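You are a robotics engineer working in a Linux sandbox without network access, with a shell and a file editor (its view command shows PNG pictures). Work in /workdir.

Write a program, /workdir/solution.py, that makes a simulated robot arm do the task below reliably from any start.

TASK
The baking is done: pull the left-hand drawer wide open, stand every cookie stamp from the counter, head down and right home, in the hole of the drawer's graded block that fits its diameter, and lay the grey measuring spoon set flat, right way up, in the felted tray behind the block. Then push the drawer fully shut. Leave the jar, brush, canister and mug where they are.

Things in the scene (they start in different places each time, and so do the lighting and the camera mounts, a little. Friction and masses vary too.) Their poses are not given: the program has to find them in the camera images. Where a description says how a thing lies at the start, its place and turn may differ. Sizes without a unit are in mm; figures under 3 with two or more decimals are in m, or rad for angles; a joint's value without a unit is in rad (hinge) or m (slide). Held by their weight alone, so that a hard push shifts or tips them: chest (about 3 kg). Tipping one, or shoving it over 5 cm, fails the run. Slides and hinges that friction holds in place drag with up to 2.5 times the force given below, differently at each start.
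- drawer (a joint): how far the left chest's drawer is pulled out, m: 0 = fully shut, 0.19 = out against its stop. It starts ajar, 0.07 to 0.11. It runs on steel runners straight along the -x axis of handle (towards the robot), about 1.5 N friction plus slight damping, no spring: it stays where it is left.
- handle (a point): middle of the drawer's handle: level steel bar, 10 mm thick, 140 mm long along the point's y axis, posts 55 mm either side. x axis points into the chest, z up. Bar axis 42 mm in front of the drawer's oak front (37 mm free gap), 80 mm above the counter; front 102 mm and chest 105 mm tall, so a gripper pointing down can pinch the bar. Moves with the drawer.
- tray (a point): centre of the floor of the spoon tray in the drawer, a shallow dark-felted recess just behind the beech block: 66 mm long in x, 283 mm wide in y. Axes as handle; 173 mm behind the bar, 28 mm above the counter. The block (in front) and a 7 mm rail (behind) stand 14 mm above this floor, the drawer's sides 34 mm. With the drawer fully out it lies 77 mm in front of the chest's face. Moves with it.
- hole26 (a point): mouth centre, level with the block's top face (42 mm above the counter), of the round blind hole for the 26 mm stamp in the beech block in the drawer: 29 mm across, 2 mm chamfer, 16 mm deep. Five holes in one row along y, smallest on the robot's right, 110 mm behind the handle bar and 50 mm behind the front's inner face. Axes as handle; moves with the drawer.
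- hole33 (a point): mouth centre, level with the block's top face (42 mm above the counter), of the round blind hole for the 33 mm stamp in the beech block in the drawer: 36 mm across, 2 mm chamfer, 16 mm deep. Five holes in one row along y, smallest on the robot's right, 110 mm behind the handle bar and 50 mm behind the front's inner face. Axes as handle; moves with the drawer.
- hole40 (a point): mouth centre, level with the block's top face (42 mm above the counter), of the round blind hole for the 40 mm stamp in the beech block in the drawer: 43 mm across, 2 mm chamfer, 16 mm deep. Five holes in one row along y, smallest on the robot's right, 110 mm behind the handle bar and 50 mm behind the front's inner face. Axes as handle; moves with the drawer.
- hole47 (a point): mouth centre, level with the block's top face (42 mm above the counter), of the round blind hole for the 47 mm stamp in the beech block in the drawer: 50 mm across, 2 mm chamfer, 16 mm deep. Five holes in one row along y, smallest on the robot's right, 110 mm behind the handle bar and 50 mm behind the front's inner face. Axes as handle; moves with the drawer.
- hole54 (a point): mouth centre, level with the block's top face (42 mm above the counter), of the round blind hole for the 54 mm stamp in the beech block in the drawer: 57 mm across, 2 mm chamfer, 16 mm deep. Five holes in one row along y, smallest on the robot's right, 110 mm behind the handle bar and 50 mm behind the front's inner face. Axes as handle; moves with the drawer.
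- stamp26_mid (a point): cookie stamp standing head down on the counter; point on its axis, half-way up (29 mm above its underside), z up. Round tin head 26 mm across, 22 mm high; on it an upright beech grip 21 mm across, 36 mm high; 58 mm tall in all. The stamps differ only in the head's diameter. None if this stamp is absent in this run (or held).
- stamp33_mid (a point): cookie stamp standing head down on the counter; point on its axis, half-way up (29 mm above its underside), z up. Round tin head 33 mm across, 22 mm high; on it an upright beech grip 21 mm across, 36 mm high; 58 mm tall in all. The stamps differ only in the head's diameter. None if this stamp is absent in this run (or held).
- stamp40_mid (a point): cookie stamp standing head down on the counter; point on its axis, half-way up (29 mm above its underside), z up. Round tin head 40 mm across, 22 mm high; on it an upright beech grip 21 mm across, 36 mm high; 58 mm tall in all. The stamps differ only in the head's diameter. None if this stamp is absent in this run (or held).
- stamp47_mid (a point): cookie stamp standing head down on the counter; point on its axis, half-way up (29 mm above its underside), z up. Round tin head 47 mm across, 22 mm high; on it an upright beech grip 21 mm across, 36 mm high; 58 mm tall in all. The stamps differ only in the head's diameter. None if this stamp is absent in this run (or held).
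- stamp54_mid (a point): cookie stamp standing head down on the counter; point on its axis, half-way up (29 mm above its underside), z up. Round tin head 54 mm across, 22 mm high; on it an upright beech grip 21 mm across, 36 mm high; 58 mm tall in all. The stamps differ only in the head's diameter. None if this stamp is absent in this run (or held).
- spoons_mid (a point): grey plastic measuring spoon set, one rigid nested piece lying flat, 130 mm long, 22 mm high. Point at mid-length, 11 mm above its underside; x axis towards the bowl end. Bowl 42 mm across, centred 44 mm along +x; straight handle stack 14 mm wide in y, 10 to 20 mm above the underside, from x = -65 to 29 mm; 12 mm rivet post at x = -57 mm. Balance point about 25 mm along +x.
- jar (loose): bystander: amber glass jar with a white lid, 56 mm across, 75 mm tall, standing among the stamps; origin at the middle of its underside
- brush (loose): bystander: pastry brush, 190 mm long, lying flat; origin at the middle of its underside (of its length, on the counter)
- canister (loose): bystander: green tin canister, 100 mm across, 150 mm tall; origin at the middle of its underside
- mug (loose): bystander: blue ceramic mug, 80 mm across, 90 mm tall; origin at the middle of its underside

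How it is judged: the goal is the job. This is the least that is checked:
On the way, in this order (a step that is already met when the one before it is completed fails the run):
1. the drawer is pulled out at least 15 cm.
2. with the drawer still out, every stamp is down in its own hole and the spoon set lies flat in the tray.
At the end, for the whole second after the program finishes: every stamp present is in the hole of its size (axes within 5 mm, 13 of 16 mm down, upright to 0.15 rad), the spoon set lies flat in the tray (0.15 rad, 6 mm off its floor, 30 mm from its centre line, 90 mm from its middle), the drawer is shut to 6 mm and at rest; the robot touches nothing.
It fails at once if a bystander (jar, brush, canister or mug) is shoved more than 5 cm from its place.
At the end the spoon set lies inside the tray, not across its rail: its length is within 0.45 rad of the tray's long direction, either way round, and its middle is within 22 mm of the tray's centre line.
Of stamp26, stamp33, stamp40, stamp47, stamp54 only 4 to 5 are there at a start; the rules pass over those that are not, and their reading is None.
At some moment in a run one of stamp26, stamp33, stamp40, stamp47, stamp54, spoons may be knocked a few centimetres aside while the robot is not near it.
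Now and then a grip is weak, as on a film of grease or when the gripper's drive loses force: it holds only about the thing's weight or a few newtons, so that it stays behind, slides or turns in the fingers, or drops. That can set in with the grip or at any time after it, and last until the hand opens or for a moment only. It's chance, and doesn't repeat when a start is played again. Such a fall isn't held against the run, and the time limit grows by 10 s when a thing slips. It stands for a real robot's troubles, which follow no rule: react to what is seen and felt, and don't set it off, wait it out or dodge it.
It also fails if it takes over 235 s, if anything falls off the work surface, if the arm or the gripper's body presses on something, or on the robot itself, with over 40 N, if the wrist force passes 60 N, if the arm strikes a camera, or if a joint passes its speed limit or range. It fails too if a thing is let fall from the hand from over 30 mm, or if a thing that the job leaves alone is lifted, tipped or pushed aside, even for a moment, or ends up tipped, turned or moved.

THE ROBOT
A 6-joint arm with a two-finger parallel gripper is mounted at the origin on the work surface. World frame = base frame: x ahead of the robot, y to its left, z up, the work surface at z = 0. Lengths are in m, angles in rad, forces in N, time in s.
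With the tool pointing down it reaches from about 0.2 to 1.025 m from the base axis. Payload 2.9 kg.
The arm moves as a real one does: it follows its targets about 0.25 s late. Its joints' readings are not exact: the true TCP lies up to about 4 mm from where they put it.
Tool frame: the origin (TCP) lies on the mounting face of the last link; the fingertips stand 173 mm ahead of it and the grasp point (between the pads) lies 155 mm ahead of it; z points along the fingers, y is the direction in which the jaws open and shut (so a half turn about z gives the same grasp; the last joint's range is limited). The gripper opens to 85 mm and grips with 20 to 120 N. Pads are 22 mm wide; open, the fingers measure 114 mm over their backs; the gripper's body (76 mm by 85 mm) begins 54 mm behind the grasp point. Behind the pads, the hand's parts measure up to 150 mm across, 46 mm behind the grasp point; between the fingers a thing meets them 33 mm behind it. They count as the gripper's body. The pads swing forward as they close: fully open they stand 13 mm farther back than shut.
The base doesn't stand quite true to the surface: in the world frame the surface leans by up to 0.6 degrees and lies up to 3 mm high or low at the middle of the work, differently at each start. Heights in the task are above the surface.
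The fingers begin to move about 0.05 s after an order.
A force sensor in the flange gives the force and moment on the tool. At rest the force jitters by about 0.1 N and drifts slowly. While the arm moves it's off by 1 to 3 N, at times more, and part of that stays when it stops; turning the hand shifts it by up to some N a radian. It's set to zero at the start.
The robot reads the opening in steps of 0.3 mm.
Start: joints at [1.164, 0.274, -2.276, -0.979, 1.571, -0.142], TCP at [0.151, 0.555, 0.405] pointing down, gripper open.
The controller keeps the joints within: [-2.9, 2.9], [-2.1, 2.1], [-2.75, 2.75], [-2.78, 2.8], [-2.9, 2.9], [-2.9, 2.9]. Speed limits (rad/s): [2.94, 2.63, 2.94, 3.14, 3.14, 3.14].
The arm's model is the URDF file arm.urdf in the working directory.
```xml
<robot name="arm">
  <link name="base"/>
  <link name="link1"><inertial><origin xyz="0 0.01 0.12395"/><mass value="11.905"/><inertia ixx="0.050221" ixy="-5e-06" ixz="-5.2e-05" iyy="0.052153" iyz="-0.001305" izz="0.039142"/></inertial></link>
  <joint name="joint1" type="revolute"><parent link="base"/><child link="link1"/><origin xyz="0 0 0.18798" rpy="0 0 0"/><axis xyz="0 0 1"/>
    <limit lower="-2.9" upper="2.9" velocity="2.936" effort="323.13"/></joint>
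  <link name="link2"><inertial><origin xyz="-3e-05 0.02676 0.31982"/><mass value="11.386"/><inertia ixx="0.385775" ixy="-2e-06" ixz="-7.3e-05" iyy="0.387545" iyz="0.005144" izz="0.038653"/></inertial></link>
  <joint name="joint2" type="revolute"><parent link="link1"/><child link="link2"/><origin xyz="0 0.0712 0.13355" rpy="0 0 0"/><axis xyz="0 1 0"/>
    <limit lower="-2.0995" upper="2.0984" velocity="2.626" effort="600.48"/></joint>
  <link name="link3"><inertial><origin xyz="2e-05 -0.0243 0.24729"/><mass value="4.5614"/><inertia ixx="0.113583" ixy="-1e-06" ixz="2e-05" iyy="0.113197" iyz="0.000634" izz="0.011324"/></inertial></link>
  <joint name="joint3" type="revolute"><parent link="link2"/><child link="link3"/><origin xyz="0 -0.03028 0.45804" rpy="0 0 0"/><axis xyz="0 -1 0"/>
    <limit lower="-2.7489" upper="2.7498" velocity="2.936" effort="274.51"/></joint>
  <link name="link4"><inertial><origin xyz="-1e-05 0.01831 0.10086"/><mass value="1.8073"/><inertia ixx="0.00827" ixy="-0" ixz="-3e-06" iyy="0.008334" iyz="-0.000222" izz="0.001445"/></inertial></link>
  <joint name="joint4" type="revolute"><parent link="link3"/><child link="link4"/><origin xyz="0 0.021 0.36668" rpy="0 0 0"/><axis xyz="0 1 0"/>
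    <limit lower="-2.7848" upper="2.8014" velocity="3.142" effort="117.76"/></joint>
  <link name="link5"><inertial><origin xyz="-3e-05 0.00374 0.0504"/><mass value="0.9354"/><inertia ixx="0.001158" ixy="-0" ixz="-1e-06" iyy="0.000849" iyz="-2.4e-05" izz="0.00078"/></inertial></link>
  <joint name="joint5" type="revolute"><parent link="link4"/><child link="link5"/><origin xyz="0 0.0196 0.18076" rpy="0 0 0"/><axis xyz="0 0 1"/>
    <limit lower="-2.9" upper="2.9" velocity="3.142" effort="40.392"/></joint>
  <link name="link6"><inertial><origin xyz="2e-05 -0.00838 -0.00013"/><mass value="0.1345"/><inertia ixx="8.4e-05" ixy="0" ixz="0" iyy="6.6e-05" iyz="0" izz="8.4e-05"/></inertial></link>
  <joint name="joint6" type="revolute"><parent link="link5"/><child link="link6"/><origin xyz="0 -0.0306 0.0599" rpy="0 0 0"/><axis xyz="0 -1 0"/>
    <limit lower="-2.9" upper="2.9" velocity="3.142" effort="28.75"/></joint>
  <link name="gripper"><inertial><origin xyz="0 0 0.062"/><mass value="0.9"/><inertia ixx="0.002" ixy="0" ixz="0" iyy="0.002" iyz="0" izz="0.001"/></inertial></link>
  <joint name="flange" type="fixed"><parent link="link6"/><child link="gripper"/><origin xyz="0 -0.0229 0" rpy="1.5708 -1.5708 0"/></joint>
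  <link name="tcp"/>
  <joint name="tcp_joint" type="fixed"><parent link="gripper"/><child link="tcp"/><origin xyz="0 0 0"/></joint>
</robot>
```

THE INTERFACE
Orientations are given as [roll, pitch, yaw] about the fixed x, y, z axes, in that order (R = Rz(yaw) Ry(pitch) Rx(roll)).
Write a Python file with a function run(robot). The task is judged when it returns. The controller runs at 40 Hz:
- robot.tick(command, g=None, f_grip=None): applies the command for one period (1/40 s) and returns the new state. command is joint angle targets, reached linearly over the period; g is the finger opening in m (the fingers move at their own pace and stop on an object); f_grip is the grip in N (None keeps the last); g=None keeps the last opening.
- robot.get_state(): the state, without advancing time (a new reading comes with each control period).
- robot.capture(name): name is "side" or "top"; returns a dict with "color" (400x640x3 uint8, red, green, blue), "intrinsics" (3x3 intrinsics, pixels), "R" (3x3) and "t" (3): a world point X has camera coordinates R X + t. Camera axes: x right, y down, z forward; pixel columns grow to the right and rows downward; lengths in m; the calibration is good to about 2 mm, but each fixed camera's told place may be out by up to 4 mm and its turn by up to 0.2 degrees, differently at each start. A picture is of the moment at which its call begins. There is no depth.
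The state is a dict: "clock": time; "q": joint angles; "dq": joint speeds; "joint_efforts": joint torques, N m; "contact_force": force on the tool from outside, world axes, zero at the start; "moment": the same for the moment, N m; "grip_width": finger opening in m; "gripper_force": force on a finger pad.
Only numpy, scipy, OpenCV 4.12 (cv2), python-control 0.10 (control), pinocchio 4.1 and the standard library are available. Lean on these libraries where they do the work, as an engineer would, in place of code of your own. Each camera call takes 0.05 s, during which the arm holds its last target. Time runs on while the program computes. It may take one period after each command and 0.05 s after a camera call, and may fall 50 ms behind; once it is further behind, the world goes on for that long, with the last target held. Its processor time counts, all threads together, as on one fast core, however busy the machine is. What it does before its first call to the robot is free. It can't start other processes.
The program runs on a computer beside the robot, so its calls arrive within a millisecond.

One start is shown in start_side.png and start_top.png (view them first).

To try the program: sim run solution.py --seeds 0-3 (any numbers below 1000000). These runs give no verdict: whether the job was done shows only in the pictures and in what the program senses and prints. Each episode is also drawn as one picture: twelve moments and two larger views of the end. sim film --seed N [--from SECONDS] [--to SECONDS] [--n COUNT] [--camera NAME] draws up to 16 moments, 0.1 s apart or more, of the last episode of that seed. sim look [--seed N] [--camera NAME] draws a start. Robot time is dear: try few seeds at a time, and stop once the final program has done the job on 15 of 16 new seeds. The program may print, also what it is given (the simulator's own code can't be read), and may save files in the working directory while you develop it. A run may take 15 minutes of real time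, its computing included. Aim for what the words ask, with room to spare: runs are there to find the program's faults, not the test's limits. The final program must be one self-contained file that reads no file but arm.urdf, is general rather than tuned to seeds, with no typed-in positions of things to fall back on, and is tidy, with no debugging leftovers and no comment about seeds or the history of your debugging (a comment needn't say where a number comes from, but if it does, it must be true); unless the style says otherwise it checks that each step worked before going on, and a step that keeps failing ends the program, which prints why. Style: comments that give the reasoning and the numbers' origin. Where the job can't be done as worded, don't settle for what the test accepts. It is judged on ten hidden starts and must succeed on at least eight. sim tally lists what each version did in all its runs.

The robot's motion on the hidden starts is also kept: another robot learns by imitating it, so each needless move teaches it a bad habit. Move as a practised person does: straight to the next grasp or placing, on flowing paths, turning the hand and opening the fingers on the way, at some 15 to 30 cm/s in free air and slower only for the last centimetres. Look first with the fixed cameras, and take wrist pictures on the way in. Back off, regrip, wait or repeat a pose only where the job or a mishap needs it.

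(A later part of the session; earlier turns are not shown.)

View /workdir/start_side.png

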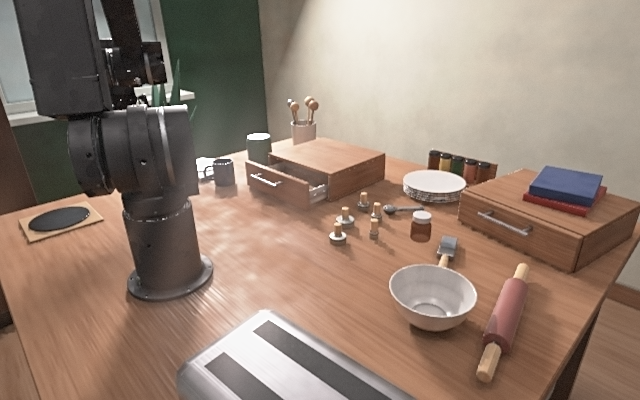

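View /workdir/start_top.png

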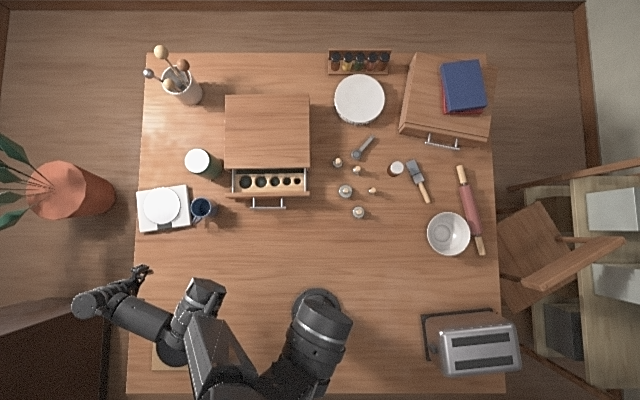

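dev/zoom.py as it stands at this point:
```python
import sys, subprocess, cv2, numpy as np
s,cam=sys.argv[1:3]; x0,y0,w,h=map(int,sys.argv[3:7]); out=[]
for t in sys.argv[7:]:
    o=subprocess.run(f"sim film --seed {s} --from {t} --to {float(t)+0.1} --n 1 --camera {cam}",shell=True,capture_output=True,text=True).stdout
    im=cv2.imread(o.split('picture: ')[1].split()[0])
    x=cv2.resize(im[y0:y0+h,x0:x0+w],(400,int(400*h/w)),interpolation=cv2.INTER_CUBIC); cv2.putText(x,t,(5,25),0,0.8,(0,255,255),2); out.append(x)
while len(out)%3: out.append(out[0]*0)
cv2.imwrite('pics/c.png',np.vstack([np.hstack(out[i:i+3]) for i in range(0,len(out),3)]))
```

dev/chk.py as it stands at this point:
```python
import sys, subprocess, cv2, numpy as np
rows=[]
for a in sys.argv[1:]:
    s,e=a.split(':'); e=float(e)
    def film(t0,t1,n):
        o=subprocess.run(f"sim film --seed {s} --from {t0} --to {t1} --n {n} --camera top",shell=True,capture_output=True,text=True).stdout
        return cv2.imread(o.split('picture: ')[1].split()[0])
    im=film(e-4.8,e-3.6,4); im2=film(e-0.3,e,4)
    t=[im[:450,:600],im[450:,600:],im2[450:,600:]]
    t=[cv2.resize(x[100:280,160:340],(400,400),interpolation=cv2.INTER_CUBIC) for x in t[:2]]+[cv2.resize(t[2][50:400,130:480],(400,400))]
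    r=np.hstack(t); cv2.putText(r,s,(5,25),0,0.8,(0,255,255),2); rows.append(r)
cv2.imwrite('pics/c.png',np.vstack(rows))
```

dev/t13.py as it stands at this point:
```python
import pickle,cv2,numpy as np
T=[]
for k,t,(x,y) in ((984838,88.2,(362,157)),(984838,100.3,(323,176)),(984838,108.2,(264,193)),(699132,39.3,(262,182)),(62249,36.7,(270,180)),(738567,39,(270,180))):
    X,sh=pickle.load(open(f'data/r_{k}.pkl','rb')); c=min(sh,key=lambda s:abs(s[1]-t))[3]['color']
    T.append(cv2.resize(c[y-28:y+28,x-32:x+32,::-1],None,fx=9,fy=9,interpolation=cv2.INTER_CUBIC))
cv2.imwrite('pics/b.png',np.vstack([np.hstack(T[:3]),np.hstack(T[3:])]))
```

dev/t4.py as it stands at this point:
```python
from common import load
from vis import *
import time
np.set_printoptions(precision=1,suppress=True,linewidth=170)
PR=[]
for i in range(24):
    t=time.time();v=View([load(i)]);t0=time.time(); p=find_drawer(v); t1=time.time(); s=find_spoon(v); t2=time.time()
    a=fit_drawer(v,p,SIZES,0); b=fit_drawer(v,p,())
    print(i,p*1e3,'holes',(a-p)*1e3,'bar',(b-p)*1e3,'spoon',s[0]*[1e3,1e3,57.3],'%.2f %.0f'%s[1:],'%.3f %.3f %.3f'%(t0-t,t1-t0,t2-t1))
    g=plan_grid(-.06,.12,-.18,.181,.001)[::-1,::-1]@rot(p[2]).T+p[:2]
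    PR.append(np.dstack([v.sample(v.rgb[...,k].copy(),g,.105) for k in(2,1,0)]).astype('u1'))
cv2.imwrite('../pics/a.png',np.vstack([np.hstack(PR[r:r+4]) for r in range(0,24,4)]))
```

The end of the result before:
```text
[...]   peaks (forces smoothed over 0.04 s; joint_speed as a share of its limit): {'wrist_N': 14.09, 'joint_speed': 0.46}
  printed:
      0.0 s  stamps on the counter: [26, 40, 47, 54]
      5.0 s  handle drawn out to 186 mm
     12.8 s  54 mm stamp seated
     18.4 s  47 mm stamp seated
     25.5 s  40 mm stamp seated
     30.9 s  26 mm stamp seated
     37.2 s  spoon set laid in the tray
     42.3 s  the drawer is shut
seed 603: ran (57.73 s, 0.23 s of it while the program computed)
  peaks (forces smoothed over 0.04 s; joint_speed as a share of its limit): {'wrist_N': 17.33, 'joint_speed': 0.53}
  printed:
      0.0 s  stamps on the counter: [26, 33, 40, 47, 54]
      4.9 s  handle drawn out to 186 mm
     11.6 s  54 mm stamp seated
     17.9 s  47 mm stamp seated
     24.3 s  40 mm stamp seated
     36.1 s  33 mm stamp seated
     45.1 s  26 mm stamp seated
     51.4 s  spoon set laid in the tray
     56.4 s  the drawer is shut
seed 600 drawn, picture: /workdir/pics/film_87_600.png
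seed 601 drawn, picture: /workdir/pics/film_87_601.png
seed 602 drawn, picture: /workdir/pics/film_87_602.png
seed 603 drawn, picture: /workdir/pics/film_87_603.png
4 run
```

```bash
cd /workdir; python3 dev/zoom.py 600 top 260 130 220 170 0 16.8 17.8 18.3 18.7 20.6; cp pics/c.png pics/c1.png; python3 dev/zoom.py 603 top 170 130 240 180 24.3 27 30 32 34 36.1 39 42 44; cp pics/c.png pics/c2.png; python3 dev/chk.py 600:57.6 601:46.0 602:43.5 603:57.7
```

View /workdir/pics/c1.png

View /workdir/pics/c2.png

View /workdir/pics/c.png

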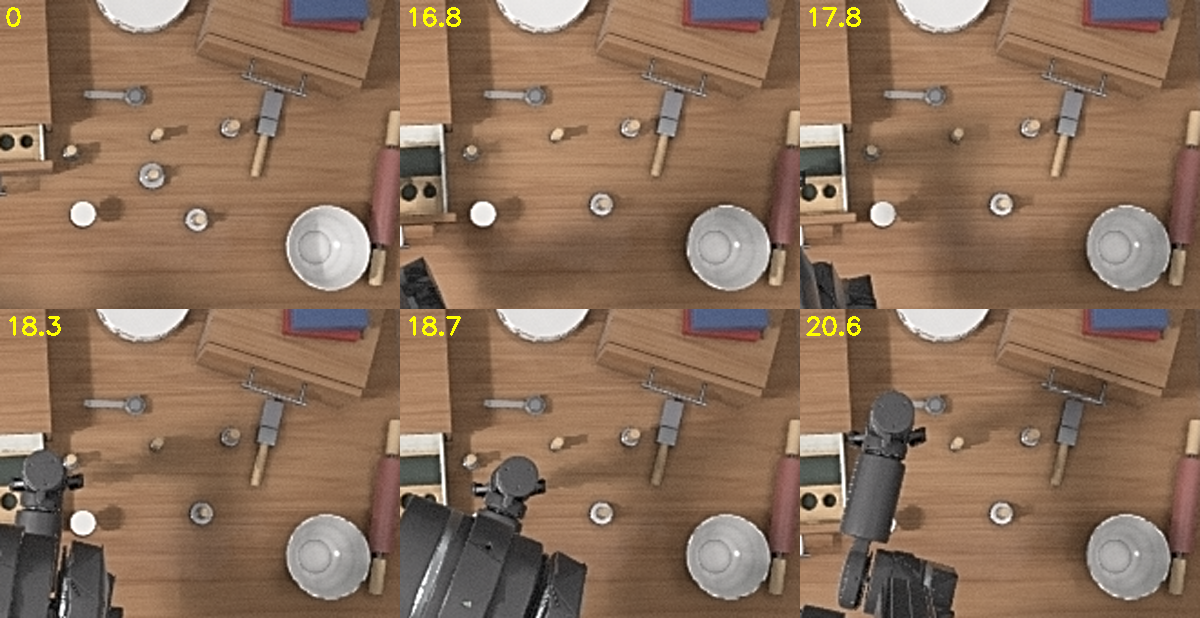

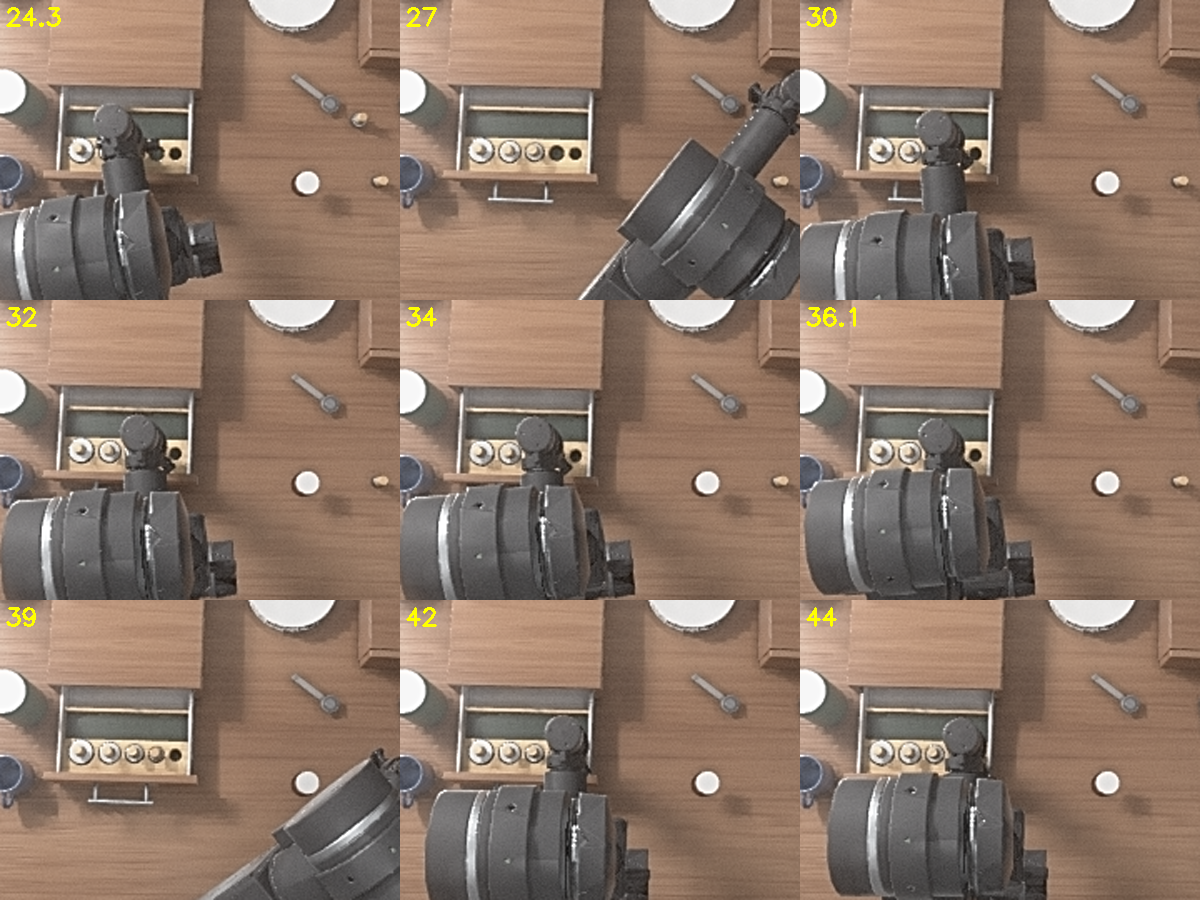

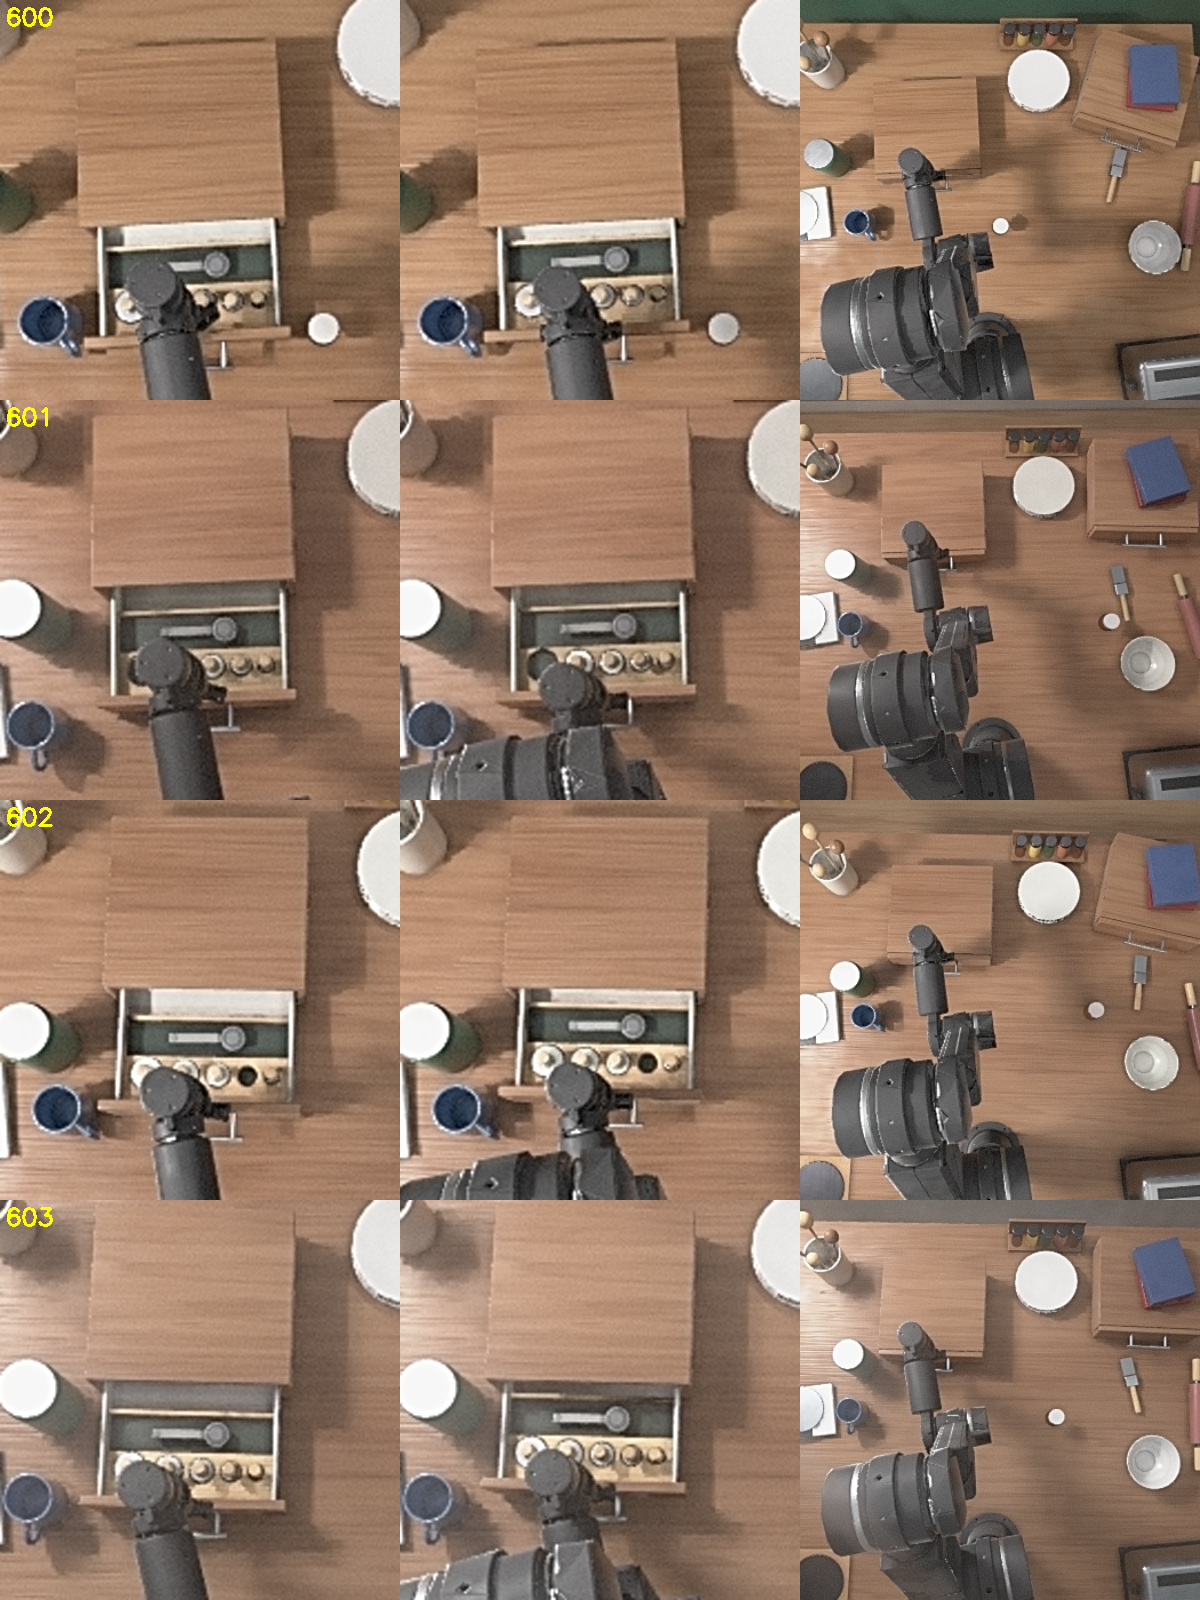

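```bash
cd /workdir; sim run solution.py --seeds 604-607 2>&1 | tee dev/log_604.txt; python3 dev/chk.py $(awk '/^seed.*ran/{gsub(":","",$2);gsub("\\(","",$4);printf "%s:%.1f ",$2,$4-0.06}' dev/log_604.txt)
```

View /workdir/pics/c.png

```text
seed 604: ran (57.72 s, 0.42 s of it while the program computed)
  peaks (forces smoothed over 0.04 s; joint_speed as a share of its limit): {'wrist_N': 13.8, 'joint_speed': 0.52}
  printed:
      0.0 s  stamps on the counter: [26, 33, 40, 47, 54]
      4.7 s  handle drawn out to 186 mm
     13.0 s  54 mm stamp seated
     19.7 s  47 mm stamp seated
     27.4 s  40 mm stamp seated
     30.6 s  the grip has gone weak
     35.7 s  33 mm stamp seated
     37.0 s  moved: 26 mm stamp
     38.8 s  found the 26 mm stamp
     45.6 s  26 mm stamp seated
     51.4 s  spoon set laid in the tray
     56.4 s  the drawer is shut
seed 605: ran (49.76 s, 0.43 s of it while the program computed)
  peaks (forces smoothed over 0.04 s; joint_speed as a share of its limit): {'wrist_N': 15.91, 'joint_speed': 0.5}
  printed:
      0.0 s  stamps on the counter: [26, 40, 47, 54]
      5.0 s  handle drawn out to 187 mm
     13.7 s  54 mm stamp seated
     22.5 s  47 mm stamp seated
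     30.0 s  40 mm stamp seated
     37.6 s  26 mm stamp seated
     43.5 s  spoon set laid in the tray
     48.5 s  the drawer is shut
seed 606: ran (55.01 s, 0.18 s of it while the program computed)
  peaks (forces smoothed over 0.04 s; joint_speed as a share of its limit): {'wrist_N': 15.46, 'joint_speed': 0.53}
  printed:
      0.0 s  stamps on the counter: [26, 33, 40, 47, 54]
      5.1 s  handle drawn out to 187 mm
     13.0 s  54 mm stamp seated
     21.1 s  47 mm stamp seated
     28.0 s  40 mm stamp seated
     35.0 s  33 mm stamp seated
     40.8 s  26 mm stamp seated
     46.0 s  spoon set laid in the tray
     49.0 s  the drawer jams 182 mm out
     53.7 s  the drawer is shut
seed 607: ran (58.61 s, 0.21 s of it while the program computed)
  peaks (forces smoothed over 0.04 s; joint_speed as a share of its limit): {'wrist_N': 13.13, 'joint_speed': 0.54}
  printed:
      0.0 s  stamps on the counter: [26, 33, 40, 47, 54]
      4.9 s  handle drawn out to 187 mm
     13.3 s  54 mm stamp seated
     16.7 s  the grip has gone weak
     22.3 s  47 mm stamp seated
     28.4 s  40 mm stamp seated
     31.4 s  the grip has gone weak
     36.3 s  33 mm stamp seated
     44.2 s  26 mm stamp seated
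     49.5 s  spoon set laid in the tray
     52.6 s  the drawer jams 182 mm out
     57.3 s  the drawer is shut
seed 604 drawn, picture: /workdir/pics/film_91_604.png
seed 605 drawn, picture: /workdir/pics/film_91_605.png
seed 606 drawn, picture: /workdir/pics/film_91_606.png
seed 607 drawn, picture: /workdir/pics/film_91_607.png
4 run
```

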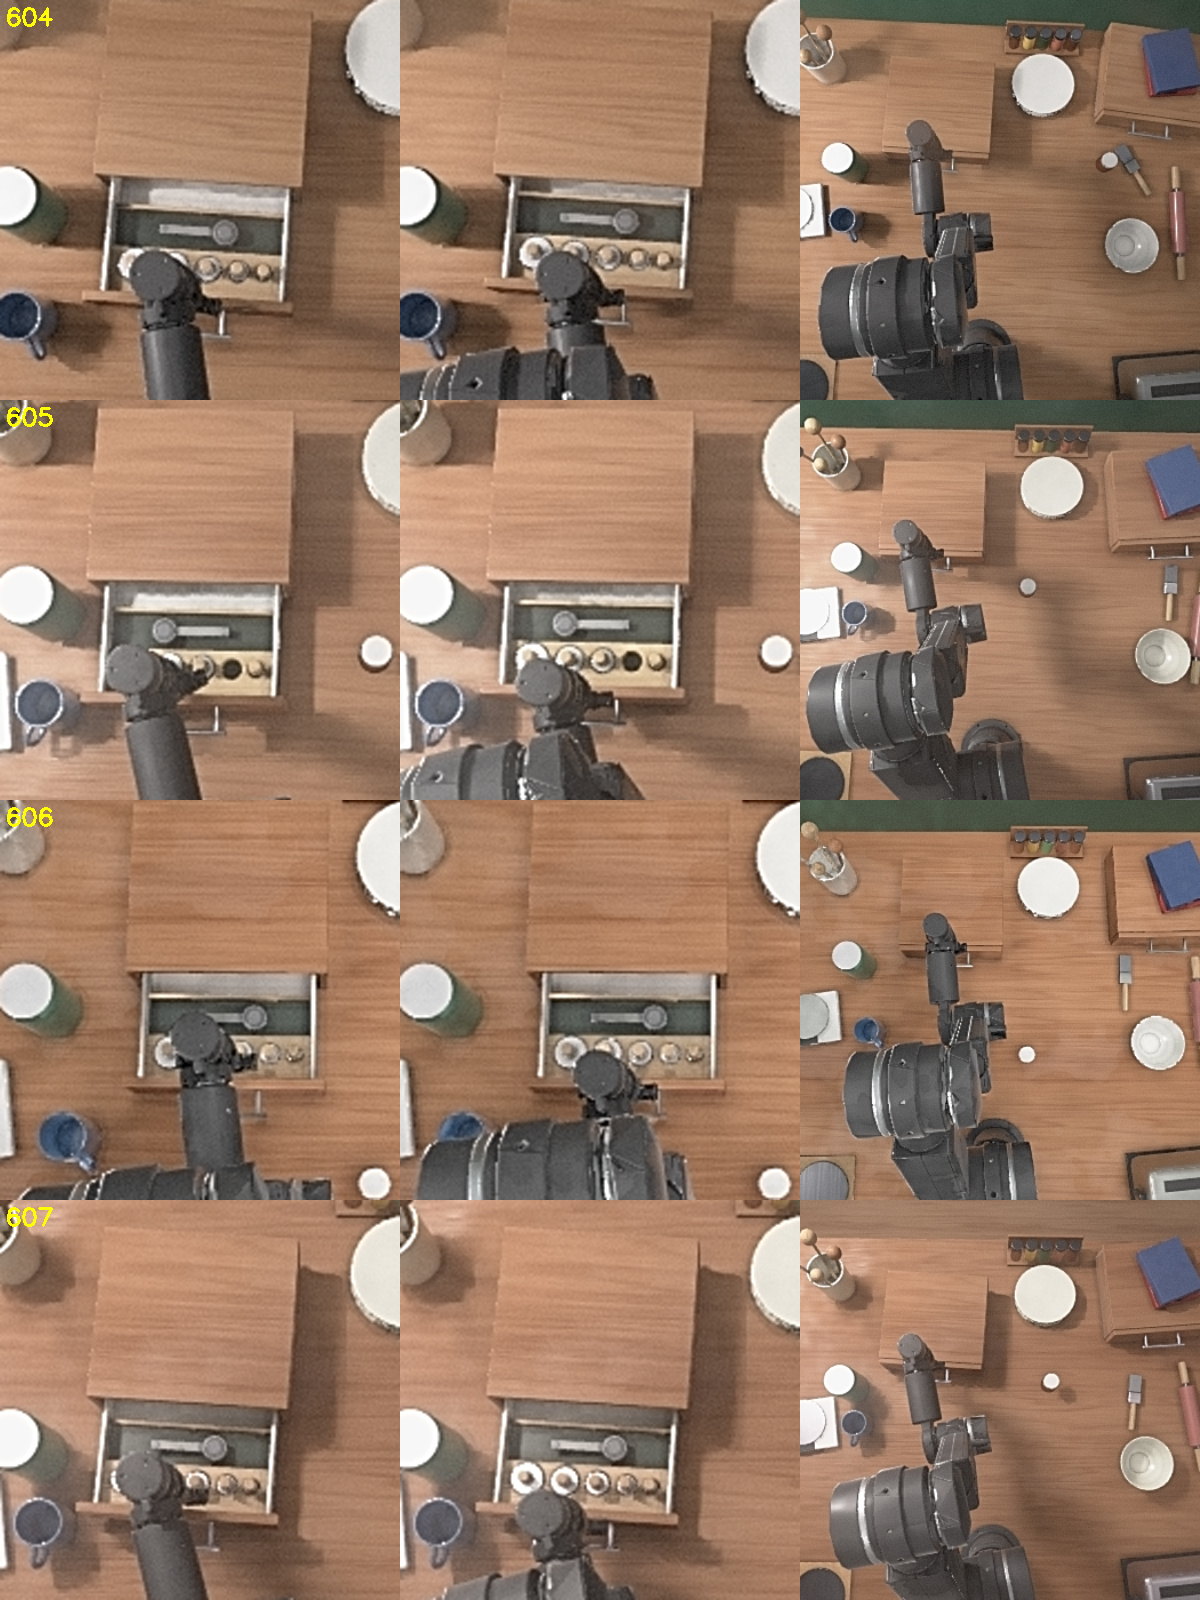

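```bash
cd /workdir; cat > dev/t40.py <<'E'
import pickle,numpy as np,glob,os
import matplotlib; matplotlib.use('Agg'); import matplotlib.pyplot as plt
f_,a=plt.subplots(3,1,figsize=(16,12),sharex=True)
for k in (654885,545472,805755,571364,62249,699132,646489,713340,897454,798363,738567,805172,713905):
    X,sh=pickle.load(open(f'data/r_{k}.pkl','rb')); t=X[:,0]
    i=np.searchsorted(t,sh[-1][1]+1e-3); Y=X[i:]
    side=np.hypot(*((Y[1:,13:15]+Y[:-1,13:15])/2).T)/0.2; tt=Y[1:,0]-Y[0,0]
    a[0].plot(tt,side); a[1].plot(tt,Y[1:,12]); a[2].plot(tt,np.diff(Y[:,7])/np.diff(Y[:,0]))
    m=tt<1; j=side[m].argmax(); print(k,round(side[m].max(),1),round(tt[j],3),'fz',abs(Y[1:,12][m]).max().round(1))
for x in a:x.grid()
plt.tight_layout();plt.savefig('pics/a.png',dpi=80)
E
python3 dev/t40.py
```

View /workdir/pics/a.png

```text
654885 0.4 0.55 fz 2.9
545472 0.4 0.675 fz 4.7
Traceback (most recent call last):
  File "/workdir/dev/t40.py", line 7, in <module>
    side=np.hypot(*((Y[1:,13:15]+Y[:-1,13:15])/2).T)/0.2; tt=Y[1:,0]-Y[0,0]
                                                                     ~^^^^^
IndexError: index 0 is out of bounds for axis 0 with size 0
```

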